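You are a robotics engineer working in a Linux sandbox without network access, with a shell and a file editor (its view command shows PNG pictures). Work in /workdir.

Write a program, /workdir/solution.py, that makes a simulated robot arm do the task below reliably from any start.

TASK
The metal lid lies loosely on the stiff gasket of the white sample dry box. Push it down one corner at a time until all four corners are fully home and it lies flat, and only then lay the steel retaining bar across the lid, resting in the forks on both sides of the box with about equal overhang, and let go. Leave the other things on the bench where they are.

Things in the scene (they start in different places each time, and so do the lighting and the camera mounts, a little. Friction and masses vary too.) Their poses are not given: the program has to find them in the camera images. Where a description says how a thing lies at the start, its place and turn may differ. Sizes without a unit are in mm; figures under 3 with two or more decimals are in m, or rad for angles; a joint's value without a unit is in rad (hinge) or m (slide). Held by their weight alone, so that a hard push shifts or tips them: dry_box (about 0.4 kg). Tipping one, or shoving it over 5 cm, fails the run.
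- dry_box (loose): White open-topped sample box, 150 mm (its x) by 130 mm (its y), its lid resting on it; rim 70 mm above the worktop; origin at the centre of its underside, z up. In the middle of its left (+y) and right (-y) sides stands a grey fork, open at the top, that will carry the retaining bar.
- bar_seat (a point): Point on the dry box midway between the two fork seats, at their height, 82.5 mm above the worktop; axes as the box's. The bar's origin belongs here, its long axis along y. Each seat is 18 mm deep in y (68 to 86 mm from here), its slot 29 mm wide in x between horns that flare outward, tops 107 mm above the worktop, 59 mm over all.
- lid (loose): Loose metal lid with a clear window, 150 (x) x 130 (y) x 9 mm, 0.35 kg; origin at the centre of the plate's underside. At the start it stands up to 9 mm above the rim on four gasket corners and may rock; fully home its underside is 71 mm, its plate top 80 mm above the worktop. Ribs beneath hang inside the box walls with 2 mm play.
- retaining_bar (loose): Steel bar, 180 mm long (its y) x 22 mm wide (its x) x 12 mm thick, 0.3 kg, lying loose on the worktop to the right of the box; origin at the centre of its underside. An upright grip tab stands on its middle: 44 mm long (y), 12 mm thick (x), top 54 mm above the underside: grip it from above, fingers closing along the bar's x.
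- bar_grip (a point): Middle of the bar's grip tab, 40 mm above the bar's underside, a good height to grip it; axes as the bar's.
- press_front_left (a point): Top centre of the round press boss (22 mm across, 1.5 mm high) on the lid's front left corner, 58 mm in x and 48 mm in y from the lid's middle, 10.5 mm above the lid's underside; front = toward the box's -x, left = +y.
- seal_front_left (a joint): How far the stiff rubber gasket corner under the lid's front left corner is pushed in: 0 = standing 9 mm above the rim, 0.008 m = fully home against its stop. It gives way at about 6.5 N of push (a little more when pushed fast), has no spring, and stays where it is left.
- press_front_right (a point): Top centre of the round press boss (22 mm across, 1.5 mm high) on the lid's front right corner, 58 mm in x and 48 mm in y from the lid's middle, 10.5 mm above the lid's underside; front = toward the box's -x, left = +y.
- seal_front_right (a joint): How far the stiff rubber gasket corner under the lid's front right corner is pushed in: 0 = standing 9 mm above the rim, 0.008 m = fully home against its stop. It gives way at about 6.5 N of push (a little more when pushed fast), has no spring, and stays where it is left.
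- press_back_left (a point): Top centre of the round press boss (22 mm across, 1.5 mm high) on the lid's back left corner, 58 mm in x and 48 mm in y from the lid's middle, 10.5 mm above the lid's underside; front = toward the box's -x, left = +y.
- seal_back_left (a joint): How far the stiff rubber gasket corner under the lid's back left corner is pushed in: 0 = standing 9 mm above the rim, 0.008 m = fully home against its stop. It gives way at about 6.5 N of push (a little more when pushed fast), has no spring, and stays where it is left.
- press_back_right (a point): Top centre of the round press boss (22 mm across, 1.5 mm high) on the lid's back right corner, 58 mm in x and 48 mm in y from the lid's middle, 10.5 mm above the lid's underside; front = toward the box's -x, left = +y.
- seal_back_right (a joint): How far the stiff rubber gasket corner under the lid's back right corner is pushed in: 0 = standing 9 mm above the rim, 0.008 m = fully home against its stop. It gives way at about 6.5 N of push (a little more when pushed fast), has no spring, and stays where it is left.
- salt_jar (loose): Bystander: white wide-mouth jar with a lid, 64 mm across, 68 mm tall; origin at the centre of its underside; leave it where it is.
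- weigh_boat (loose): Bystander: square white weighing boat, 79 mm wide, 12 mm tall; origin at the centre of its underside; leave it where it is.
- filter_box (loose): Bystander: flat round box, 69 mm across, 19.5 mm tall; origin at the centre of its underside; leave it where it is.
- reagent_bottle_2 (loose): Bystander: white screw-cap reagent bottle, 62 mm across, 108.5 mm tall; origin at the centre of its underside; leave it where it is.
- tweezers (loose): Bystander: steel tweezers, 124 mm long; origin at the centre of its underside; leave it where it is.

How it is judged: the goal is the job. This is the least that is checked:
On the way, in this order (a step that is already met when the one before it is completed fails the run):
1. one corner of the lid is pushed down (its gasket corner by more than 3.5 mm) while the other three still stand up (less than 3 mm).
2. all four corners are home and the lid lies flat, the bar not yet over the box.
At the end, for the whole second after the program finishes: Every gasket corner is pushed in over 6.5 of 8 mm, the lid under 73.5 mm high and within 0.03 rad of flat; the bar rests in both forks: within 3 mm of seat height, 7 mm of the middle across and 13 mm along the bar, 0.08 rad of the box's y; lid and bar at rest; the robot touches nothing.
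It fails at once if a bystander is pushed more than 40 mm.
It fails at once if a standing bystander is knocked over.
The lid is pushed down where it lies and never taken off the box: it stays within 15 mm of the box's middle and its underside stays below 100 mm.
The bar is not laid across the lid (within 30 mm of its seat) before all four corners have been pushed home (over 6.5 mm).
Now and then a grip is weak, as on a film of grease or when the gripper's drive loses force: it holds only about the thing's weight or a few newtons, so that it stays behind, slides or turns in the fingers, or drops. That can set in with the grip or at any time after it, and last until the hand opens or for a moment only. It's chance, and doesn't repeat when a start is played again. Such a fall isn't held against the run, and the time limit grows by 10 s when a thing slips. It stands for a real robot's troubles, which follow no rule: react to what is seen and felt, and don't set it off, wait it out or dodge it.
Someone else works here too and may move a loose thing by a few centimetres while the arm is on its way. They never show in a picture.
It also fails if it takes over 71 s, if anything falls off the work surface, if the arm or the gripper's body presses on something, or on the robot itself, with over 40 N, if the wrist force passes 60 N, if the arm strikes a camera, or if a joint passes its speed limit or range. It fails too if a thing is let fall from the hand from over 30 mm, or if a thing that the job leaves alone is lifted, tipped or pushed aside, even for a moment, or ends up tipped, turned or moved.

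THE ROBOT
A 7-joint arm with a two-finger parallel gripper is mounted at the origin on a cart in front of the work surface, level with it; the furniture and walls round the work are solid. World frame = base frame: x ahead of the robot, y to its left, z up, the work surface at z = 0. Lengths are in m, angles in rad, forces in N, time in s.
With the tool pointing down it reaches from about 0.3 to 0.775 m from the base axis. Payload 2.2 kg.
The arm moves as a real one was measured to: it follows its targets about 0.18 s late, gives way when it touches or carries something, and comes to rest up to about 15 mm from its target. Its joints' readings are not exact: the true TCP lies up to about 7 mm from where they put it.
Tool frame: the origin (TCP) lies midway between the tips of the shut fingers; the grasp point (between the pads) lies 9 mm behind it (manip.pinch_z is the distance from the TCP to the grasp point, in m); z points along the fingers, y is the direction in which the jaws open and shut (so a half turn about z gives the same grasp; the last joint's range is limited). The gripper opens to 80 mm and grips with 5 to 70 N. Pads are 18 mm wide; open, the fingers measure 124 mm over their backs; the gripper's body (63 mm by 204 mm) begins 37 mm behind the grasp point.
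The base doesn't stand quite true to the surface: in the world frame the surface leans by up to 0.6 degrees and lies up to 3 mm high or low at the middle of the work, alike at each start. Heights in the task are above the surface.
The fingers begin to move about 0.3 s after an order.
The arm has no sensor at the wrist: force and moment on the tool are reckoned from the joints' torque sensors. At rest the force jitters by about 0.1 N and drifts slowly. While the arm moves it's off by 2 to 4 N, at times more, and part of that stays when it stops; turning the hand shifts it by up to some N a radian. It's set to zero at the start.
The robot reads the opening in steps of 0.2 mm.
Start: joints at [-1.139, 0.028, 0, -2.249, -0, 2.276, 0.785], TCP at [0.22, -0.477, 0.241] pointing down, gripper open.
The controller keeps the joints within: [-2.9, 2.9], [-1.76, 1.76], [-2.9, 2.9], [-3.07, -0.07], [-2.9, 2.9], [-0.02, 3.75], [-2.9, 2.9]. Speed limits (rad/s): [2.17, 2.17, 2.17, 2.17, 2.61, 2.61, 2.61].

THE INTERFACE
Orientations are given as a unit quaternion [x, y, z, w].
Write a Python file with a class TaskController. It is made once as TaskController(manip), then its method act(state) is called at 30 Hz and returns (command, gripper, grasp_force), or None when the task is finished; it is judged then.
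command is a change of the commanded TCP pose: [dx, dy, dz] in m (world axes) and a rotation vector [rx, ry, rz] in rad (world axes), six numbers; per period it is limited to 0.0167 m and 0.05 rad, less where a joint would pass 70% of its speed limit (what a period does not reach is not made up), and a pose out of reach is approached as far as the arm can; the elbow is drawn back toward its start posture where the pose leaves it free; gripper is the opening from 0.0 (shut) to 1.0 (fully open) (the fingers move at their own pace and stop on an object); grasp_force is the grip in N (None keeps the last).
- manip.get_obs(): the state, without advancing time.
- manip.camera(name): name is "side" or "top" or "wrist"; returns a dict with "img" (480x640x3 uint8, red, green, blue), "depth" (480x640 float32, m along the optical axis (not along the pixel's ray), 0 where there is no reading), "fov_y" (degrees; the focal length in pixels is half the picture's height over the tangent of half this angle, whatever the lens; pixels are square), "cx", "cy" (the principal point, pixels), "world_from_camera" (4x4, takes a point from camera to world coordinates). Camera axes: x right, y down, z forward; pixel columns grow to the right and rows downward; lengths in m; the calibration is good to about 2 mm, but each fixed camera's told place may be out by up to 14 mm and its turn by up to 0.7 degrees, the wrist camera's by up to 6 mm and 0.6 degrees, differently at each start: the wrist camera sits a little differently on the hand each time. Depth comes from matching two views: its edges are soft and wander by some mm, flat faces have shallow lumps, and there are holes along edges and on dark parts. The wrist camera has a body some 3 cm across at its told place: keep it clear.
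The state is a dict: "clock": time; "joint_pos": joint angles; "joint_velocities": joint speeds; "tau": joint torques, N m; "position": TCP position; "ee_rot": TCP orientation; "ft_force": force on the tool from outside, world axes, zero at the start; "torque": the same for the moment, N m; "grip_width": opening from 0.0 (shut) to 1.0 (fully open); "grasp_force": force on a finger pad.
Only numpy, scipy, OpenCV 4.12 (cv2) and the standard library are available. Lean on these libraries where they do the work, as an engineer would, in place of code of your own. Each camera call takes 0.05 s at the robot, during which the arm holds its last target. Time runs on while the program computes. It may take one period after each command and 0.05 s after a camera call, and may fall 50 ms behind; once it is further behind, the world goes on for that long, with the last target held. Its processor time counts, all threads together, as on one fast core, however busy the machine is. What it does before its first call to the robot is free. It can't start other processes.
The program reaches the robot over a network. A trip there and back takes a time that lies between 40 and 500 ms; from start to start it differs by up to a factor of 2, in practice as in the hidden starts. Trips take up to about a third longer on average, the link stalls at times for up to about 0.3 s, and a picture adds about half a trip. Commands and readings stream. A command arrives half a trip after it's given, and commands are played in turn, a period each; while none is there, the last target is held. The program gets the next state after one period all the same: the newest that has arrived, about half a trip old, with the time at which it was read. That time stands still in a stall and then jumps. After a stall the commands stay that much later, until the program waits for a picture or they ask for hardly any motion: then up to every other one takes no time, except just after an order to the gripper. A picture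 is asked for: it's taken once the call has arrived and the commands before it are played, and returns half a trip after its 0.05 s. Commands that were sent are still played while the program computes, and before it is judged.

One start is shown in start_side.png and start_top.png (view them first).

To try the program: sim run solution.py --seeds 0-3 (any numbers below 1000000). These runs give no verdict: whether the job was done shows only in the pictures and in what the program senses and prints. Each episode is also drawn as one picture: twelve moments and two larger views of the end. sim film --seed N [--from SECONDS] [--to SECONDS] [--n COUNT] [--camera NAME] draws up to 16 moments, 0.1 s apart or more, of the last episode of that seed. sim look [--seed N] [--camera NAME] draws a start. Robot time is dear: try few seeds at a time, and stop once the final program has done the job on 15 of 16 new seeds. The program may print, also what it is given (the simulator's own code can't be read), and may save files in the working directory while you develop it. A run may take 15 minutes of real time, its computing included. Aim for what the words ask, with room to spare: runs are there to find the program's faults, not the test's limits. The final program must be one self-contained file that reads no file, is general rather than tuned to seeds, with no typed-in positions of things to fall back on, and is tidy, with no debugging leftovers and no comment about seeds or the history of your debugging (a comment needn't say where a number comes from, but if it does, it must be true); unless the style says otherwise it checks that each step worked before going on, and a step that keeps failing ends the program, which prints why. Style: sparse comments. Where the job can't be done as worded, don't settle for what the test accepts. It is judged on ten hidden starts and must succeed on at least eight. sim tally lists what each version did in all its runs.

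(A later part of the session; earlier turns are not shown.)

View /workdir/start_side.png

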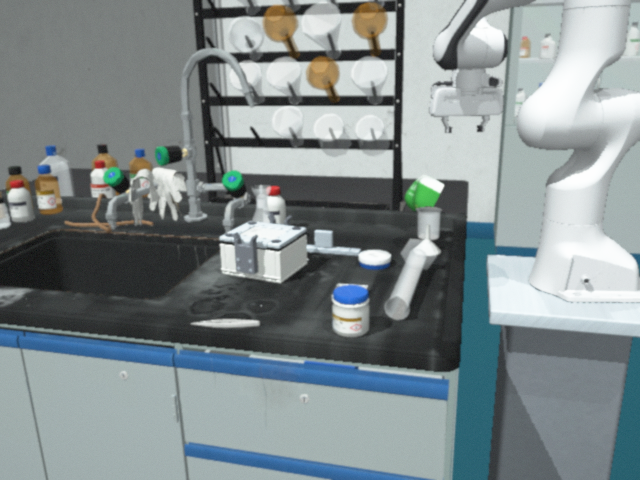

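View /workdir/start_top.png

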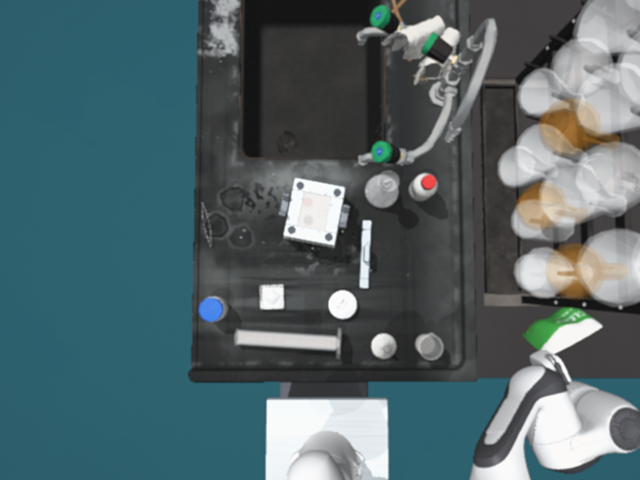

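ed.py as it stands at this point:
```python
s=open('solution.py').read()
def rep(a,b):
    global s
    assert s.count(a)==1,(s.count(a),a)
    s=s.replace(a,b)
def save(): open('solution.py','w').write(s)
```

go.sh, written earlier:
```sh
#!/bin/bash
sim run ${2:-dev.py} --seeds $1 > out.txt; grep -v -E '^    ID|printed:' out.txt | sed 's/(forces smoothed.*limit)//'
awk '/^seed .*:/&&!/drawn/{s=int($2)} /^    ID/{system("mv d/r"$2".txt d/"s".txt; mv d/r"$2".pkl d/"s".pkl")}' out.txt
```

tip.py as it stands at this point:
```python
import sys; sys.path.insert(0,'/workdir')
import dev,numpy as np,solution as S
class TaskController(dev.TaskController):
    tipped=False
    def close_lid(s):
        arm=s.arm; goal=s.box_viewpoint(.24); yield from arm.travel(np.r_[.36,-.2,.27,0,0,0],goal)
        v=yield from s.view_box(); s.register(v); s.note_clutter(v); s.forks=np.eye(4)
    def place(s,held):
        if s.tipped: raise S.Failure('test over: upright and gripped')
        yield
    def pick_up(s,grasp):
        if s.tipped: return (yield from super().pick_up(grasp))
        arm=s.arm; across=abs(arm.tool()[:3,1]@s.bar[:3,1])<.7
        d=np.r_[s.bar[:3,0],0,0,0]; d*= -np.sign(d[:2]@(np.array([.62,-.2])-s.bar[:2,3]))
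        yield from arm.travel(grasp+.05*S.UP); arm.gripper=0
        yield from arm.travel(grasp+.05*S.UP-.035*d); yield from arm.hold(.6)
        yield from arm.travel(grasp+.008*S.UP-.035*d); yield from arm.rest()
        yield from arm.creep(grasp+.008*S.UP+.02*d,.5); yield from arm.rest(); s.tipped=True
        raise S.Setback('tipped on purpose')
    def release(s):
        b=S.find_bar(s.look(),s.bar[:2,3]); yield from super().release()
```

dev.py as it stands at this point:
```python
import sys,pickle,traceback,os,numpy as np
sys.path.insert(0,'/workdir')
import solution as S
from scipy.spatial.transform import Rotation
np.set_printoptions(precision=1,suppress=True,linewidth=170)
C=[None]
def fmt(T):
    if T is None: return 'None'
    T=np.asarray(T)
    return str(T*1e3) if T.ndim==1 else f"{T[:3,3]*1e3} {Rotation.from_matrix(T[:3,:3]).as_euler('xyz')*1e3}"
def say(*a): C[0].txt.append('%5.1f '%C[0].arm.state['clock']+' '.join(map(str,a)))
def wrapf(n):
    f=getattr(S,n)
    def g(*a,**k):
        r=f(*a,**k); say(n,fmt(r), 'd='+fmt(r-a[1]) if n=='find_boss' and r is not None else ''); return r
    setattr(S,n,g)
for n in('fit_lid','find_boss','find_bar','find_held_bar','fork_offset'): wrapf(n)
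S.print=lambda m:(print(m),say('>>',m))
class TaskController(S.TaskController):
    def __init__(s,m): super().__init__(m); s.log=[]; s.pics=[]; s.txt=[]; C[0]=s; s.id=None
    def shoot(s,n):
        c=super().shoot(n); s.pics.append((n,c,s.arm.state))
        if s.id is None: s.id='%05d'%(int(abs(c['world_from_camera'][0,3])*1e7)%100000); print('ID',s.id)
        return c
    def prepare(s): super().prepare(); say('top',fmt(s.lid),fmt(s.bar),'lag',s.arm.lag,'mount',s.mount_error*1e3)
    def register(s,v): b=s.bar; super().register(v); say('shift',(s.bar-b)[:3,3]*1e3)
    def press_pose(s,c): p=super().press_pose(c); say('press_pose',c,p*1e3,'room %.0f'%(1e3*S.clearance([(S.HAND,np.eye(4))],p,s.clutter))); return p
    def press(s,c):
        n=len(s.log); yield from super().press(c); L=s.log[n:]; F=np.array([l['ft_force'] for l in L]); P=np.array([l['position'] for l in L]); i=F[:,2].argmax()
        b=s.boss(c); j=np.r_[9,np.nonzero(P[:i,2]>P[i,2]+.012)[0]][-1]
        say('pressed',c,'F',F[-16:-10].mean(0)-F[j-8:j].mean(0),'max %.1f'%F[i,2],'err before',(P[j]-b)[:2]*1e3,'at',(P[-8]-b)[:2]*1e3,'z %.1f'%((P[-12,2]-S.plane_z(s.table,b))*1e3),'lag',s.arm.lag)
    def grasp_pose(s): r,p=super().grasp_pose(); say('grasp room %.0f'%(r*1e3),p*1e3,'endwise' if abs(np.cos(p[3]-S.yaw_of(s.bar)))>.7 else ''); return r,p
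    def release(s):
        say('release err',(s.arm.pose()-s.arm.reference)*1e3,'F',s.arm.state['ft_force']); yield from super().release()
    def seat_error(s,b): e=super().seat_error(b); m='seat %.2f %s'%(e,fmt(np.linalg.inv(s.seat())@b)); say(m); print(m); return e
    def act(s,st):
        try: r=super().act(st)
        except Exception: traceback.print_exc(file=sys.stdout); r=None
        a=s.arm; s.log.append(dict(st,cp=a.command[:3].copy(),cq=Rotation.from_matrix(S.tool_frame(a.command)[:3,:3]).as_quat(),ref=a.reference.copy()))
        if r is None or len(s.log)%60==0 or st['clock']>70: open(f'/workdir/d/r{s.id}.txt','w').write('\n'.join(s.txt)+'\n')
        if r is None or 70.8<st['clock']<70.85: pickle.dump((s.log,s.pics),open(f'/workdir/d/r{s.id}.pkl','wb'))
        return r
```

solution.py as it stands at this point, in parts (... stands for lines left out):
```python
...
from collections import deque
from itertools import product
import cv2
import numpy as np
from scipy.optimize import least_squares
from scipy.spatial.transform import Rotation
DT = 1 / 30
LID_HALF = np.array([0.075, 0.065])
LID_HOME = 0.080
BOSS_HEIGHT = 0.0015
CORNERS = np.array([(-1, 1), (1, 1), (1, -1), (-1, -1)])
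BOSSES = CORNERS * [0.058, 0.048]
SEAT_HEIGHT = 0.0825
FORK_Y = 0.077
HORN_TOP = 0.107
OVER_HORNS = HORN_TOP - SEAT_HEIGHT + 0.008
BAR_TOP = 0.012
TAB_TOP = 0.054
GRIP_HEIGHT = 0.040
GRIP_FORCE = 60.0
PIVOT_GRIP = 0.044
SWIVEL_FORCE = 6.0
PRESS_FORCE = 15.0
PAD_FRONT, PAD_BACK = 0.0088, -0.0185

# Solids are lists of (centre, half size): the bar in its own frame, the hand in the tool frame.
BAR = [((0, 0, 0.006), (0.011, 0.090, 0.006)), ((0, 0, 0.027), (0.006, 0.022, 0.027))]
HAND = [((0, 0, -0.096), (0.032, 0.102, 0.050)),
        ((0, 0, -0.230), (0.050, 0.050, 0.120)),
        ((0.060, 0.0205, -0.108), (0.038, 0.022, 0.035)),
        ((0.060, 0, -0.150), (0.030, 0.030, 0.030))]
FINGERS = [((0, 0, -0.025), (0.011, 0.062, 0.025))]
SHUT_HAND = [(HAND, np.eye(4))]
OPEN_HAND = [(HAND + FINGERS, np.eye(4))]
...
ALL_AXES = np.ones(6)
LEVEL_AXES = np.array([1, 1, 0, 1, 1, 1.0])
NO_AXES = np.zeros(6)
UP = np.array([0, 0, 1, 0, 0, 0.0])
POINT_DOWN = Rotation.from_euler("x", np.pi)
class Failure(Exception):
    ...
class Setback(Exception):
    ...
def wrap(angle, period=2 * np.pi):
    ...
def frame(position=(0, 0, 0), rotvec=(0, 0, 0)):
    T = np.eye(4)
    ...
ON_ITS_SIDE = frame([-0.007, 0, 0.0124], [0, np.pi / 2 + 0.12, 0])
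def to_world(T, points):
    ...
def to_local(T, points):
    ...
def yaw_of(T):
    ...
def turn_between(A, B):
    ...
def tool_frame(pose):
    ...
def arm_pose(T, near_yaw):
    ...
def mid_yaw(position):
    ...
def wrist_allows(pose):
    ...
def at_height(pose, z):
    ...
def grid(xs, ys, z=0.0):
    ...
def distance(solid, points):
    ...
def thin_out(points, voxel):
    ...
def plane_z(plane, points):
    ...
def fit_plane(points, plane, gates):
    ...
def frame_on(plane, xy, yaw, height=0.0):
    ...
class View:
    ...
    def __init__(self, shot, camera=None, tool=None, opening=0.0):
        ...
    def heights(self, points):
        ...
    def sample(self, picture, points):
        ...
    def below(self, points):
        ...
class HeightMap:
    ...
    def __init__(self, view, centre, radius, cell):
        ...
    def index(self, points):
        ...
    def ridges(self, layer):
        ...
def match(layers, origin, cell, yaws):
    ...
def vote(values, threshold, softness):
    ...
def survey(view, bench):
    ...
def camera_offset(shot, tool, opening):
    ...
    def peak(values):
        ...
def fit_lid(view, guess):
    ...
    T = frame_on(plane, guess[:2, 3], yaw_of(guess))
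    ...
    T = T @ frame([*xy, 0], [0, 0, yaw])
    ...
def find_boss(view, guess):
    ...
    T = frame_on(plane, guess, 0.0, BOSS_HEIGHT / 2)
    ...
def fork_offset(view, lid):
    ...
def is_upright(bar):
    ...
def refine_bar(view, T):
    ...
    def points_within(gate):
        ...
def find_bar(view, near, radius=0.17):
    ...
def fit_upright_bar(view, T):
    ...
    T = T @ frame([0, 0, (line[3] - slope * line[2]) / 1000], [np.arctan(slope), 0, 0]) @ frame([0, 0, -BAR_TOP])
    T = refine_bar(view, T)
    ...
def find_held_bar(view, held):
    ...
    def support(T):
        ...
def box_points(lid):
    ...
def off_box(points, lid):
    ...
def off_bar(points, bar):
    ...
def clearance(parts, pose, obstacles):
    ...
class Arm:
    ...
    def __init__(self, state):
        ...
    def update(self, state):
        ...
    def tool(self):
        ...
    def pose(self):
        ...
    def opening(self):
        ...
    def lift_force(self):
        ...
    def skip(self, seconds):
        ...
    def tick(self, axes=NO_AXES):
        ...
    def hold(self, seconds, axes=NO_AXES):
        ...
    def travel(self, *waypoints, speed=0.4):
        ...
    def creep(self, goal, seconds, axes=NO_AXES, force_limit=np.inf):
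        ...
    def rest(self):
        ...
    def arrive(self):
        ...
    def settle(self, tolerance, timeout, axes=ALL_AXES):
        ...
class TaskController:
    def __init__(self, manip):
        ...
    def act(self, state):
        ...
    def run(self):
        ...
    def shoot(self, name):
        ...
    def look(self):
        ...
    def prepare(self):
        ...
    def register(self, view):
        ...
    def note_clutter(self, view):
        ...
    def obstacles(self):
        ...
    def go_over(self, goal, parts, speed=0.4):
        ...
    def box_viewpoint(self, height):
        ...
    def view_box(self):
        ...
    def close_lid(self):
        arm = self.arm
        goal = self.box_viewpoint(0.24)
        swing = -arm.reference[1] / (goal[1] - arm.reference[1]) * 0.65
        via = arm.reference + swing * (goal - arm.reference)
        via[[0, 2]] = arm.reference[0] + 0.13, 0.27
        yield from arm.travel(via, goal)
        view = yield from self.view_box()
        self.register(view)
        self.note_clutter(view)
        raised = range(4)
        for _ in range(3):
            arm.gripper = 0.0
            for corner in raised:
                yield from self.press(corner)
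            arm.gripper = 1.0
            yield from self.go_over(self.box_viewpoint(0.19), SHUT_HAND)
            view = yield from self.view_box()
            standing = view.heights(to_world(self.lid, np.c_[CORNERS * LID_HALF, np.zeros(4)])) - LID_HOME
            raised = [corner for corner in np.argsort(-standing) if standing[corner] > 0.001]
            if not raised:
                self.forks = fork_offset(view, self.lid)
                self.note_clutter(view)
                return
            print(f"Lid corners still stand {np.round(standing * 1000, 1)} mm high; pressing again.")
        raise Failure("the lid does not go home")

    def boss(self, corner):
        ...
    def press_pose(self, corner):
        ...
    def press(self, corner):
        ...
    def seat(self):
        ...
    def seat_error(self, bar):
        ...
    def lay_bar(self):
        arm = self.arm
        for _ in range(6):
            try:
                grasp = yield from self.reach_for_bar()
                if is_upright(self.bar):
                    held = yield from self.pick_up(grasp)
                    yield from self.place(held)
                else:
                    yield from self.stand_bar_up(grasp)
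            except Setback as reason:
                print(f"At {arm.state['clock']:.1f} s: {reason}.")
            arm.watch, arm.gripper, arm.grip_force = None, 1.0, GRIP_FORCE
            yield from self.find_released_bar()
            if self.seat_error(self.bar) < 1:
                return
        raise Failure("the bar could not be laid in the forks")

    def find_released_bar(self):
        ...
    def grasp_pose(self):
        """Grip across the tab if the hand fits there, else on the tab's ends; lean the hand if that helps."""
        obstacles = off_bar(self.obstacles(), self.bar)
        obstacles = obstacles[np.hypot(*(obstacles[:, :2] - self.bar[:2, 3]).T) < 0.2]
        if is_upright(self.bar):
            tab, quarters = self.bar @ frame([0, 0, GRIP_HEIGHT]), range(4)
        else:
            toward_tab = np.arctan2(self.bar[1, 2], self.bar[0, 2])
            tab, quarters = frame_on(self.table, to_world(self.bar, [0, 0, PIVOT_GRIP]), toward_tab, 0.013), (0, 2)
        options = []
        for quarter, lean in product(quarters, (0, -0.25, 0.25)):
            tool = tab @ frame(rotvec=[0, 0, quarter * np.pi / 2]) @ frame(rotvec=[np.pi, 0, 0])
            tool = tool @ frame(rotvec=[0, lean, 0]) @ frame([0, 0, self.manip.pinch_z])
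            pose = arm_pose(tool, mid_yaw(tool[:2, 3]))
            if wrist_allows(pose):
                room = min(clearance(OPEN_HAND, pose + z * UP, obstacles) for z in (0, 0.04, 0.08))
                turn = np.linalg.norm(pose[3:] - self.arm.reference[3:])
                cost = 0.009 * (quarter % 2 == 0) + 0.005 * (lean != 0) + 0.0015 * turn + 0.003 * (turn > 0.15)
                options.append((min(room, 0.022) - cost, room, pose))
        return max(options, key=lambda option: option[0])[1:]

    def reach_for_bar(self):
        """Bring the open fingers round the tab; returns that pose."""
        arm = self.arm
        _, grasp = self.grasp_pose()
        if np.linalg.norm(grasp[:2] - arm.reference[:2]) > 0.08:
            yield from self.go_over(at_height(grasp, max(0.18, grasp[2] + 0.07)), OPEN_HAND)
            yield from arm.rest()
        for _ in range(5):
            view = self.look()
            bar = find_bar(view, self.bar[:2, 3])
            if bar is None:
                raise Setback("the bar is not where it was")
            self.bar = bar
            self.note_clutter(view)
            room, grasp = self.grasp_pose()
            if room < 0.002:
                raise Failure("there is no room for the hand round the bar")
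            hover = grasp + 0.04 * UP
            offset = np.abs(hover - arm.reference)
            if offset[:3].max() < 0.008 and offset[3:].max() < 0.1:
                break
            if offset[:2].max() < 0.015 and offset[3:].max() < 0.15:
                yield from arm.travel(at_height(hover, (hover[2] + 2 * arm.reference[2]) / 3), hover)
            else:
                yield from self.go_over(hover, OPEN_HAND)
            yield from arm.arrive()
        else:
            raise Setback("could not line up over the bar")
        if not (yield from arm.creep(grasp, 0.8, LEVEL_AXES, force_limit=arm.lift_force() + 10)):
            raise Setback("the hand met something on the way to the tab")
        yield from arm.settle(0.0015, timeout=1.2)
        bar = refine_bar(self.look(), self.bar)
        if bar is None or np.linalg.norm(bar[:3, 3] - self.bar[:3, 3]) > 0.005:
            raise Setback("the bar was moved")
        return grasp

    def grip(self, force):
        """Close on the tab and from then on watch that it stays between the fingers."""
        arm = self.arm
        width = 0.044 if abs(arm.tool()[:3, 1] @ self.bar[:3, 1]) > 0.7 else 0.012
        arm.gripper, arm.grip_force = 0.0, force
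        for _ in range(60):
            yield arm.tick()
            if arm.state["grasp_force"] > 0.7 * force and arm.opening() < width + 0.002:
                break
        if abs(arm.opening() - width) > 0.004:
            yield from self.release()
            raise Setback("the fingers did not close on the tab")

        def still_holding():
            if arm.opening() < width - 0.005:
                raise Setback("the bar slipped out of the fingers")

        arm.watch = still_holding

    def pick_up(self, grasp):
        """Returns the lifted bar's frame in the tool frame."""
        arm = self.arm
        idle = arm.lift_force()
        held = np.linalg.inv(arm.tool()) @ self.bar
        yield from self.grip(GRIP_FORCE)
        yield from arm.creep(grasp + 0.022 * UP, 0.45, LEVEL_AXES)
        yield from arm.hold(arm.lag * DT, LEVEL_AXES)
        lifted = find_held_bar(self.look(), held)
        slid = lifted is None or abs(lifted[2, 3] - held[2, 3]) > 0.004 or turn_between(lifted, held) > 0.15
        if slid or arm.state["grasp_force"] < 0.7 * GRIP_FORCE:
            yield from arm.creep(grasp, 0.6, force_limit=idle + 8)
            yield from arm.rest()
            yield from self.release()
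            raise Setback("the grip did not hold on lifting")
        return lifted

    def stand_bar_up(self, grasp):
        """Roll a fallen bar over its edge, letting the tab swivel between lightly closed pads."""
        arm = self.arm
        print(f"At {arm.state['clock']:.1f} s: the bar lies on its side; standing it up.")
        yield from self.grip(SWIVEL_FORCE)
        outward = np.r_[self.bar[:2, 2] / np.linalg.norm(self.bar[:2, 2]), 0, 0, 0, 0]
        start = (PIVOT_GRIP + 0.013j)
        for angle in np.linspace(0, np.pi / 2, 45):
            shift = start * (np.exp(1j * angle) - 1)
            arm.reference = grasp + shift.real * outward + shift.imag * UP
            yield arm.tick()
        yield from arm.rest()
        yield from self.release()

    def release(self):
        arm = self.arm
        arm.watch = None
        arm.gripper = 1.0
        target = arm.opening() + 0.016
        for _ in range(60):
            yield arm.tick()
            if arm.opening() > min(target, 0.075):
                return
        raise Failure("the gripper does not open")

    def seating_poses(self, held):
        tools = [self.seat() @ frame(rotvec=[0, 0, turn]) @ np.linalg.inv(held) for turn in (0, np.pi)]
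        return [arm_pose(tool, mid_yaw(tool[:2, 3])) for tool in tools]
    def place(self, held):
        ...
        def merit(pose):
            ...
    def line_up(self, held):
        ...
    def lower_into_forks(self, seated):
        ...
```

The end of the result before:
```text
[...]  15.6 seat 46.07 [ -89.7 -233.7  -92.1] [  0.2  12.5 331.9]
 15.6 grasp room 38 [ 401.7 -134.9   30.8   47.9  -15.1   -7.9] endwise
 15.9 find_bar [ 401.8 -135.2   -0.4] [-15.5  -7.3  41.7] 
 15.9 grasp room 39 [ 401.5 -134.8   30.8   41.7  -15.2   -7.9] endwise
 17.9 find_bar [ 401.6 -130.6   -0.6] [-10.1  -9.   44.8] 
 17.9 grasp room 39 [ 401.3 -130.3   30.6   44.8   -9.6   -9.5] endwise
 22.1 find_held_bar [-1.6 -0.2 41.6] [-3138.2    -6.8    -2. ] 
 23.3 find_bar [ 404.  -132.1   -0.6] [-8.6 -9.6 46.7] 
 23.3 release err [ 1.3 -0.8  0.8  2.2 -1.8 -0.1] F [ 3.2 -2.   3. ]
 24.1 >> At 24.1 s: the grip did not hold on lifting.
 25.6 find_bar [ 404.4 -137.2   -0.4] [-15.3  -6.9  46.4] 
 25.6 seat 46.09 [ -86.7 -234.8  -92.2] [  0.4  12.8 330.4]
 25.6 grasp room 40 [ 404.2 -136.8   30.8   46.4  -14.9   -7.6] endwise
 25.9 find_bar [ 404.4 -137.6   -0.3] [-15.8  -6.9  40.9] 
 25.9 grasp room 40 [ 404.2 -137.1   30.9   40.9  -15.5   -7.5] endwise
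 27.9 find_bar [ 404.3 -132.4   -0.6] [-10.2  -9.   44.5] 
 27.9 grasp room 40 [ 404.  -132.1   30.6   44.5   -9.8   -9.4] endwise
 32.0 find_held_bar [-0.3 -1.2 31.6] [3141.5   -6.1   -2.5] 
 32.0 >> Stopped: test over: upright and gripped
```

```bash
cd /workdir; python3 - <<'E'
import ed
from ed import *
def between(a,b,new):
    i=ed.s.index(a); j=ed.s.index(b,i); ed.s=ed.s[:i]+new+ed.s[j:]
rep("PIVOT_GRIP = 0.044\nSWIVEL_FORCE = 6.0\n","")
rep("""            tab, quarters = self.bar @ frame([0, 0, GRIP_HEIGHT]), range(4)
        else:
            toward_tab = np.arctan2(self.bar[1, 2], self.bar[0, 2])
            tab, quarters = frame_on(self.table, to_world(self.bar, [0, 0, PIVOT_GRIP]), toward_tab, 0.013), (0, 2)
        options = []
        for quarter, lean in product(quarters, (0, -0.25, 0.25)):
""","""            tab = self.bar @ frame([0, 0, GRIP_HEIGHT])
            grips = product(range(4), (0, -0.25, 0.25))
        else:
            toward_tab = np.arctan2(self.bar[1, 2], self.bar[0, 2])
            tab = frame_on(self.table, to_world(self.bar, [0, 0, GRIP_HEIGHT]), toward_tab, 0.013)
            grips = [(2, 0.4), (2, 0.2), (0, -0.3)]
        options = []
        for quarter, lean in grips:
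""")
rep("""        bar = refine_bar(self.look(), self.bar)
        if bar is None or np.linalg.norm(bar[:3, 3] - self.bar[:3, 3]) > 0.005:
            raise Setback("the bar was moved")
""","""        if is_upright(self.bar):
            bar = refine_bar(self.look(), self.bar)
            if bar is None or np.linalg.norm(bar[:3, 3] - self.bar[:3, 3]) > 0.005:
                raise Setback("the bar was moved")
""")
rep("    def grip(self, force):\n        \"\"\"Close on the tab and from then on watch that it stays between the fingers.\"\"\"","    def grip(self):\n        \"\"\"Close on the tab and from then on watch that it stays between the fingers.\"\"\"")
rep("arm.gripper, arm.grip_force = 0.0, force","arm.gripper = 0.0")
rep("> 0.7 * force and","> 0.7 * GRIP_FORCE and")
rep("self.grip(GRIP_FORCE)","self.grip()")
between("    def stand_bar_up","    def release",'''    def stand_bar_up(self, grasp):
        """Roll a fallen bar nearly upright and set it on the lid, where there is room for the leaning hand."""
        arm = self.arm
        print(f"At {arm.state['clock']:.1f} s: the bar lies on its side; standing it up.")
        held = np.linalg.inv(arm.tool()) @ self.bar
        load = SHUT_HAND + [(BAR, held)]
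        options = []
        for turn in (np.pi / 2, -np.pi / 2):
            bar = self.lid @ frame([0, 0.01, 0.004], [0, 0, turn]) @ frame(rotvec=[0, -0.3 * np.sign(self.bar[2, 0]), 0])
            tool = bar @ np.linalg.inv(held)
            options.append(arm_pose(tool, mid_yaw(tool[:2, 3])))
        goal = min(options, key=lambda pose: abs(pose[3] - mid_yaw(pose)))
        if clearance(SHUT_HAND, goal, self.obstacles()) < 0.005:
            raise Failure("there is no room to stand the bar up")
        yield from self.grip()
        yield from arm.creep(grasp + 0.03 * UP, 0.5, LEVEL_AXES)
        yield from self.go_over(goal + 0.035 * UP, load, speed=0.3)
        yield from arm.arrive()
        yield from arm.creep(goal - 0.008 * UP, 1.2, LEVEL_AXES, force_limit=arm.lift_force() + 8)
        yield from arm.rest()
        yield from self.release()

''')
save()
s=open('tip.py').read()
s=s.replace("""    def place(s,held):
        if s.tipped: raise S.Failure('test over: upright and gripped')
        yield
""","""    def place(s,held):
        raise S.Failure('test over: upright and gripped')
        yield
""").replace("def release(s):","def xrelease(s):")
open('tip.py','w').write(s)
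s=open('dev.py').read()
s=s.replace("s.pics.append((n,c,s.arm.state))","s.pics.append((n,c,s.arm.state)) if len(s.pics)<26 else 0")
open('dev.py','w').write(s)
E
./go.sh 8,3,6 tip.py 2>&1 | head -40; for i in 8 3 6; do echo == $i; tail -n +9 d/$i.txt; done
```

```text
seed 8: ran (22.97 s, 1.23 s of it while the program computed)
  peaks : {'wrist_N': 2.55, 'joint_speed': 0.5}; upsets: ['retaining_bar was moved 16 mm at 6.8 s']
    At 14.1 s: tipped on purpose.
    seat 40.38 [-144.8 -256.7  -80.1] [3058.2 1470.  -684.9]
    At 21.4 s: the bar lies on its side; standing it up.
    Stopped: there is no room to stand the bar up
seed 3: ran (21.23 s, 1.27 s of it while the program computed)
  peaks : {'wrist_N': 2.34, 'joint_speed': 0.6}; upsets: ['retaining_bar was moved 25 mm at 1.6 s']
    At 13.4 s: tipped on purpose.
    seat 42.55 [-236.6 -190.7  -79.4] [-3137.5  1459.5   250. ]
    At 19.9 s: the bar lies on its side; standing it up.
    Stopped: there is no room to stand the bar up
seed 6: ran (23.55 s, 1.07 s of it while the program computed)
  peaks : {'wrist_N': 3.08, 'joint_speed': 0.29}
    At 14.4 s: tipped on purpose.
    seat 48.98 [  -2.1 -356.3  -97.6] [   4.1   -9.4 2130.2]
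    Stopped: test over: upright and gripped
seed 3 drawn, picture: /workdir/pics/film_41_3.png
seed 6 drawn, picture: /workdir/pics/film_41_6.png
seed 8 drawn, picture: /workdir/pics/film_41_8.png
3 run
== 8
 14.1 >> At 14.1 s: tipped on purpose.
 15.6 find_bar [ 448.9 -178.4   11.7] [3104.  1445.2 -470.2] 
 15.6 seat 40.38 [-144.8 -256.7  -80.1] [3058.2 1470.  -684.9]
 15.6 grasp room 10 [ 414.6 -162.7    3.5 -431.6  -96.3 -192.3] endwise
 15.9 find_bar [ 449.  -178.4   11.8] [3112.5 1440.2 -460.9] 
 15.9 grasp room 10 [ 414.6 -162.7    3.5 -430.9  -95.7 -192.6] endwise
 19.4 find_bar [ 447.8 -170.4   12. ] [-3112.   1444.   -395.2] 
 19.4 grasp room 11 [ 413.3 -154.8    4.1 -425.5  -82.1 -191.6] endwise
 21.4 >> At 21.4 s: the bar lies on its side; standing it up.
 21.4 >> Stopped: there is no room to stand the bar up
== 3
 13.4 >> At 13.4 s: tipped on purpose.
 14.8 find_bar [ 398.6 -174.7   12. ] [3038.7 1451.9  193.8] 
 14.8 seat 42.55 [-236.6 -190.7  -79.4] [-3137.5  1459.5   250. ]
 14.8 grasp room 5 [ 362.3 -186.     4.3  298.7   45.6 -193.5] endwise
 15.3 find_bar [ 398.3 -174.5   11.8] [3049.7 1453.6  203.1] 
 15.3 grasp room 5 [ 362.  -185.6    4.2  296.9   46.2 -193.6] endwise
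 18.6 find_bar [ 397.2 -170.5   11.6] [3133.7 1447.1  289.6] 
 18.6 grasp room 5 [ 360.9 -181.7    3.6  297.7   57.1 -191. ] endwise
 19.9 >> At 19.9 s: the bar lies on its side; standing it up.
 19.9 >> Stopped: there is no room to stand the bar up
== 6
 14.4 >> At 14.4 s: tipped on purpose.
 15.9 find_bar [ 481.7 -220.2   -0.7] [   2.8    8.1 2060.4] 
 15.9 seat 48.98 [  -2.1 -356.3  -97.6] [   4.1   -9.4 2130.2]
 15.9 grasp room 37 [ 481.6 -219.9   30.5  489.6   -8.5   -1.4] 
 16.2 find_bar [ 482.1 -220.1   -0.7] [   2.9    8.1 2061.5] 
 16.2 grasp room 37 [ 482.  -219.8   30.5  490.7   -8.5   -1.3] 
 18.2 find_bar [ 483.  -216.3   -0.7] [  -1.3    5.3 2065.8] 
 18.2 grasp room 34 [ 482.9 -216.2   30.5  495.    -4.1   -3.7] 
 22.1 find_held_bar [ 0.9  0.3 32.5] [ 3136.     -8.6 -1577.3] 
 22.1 >> Stopped: test over: upright and gripped
```

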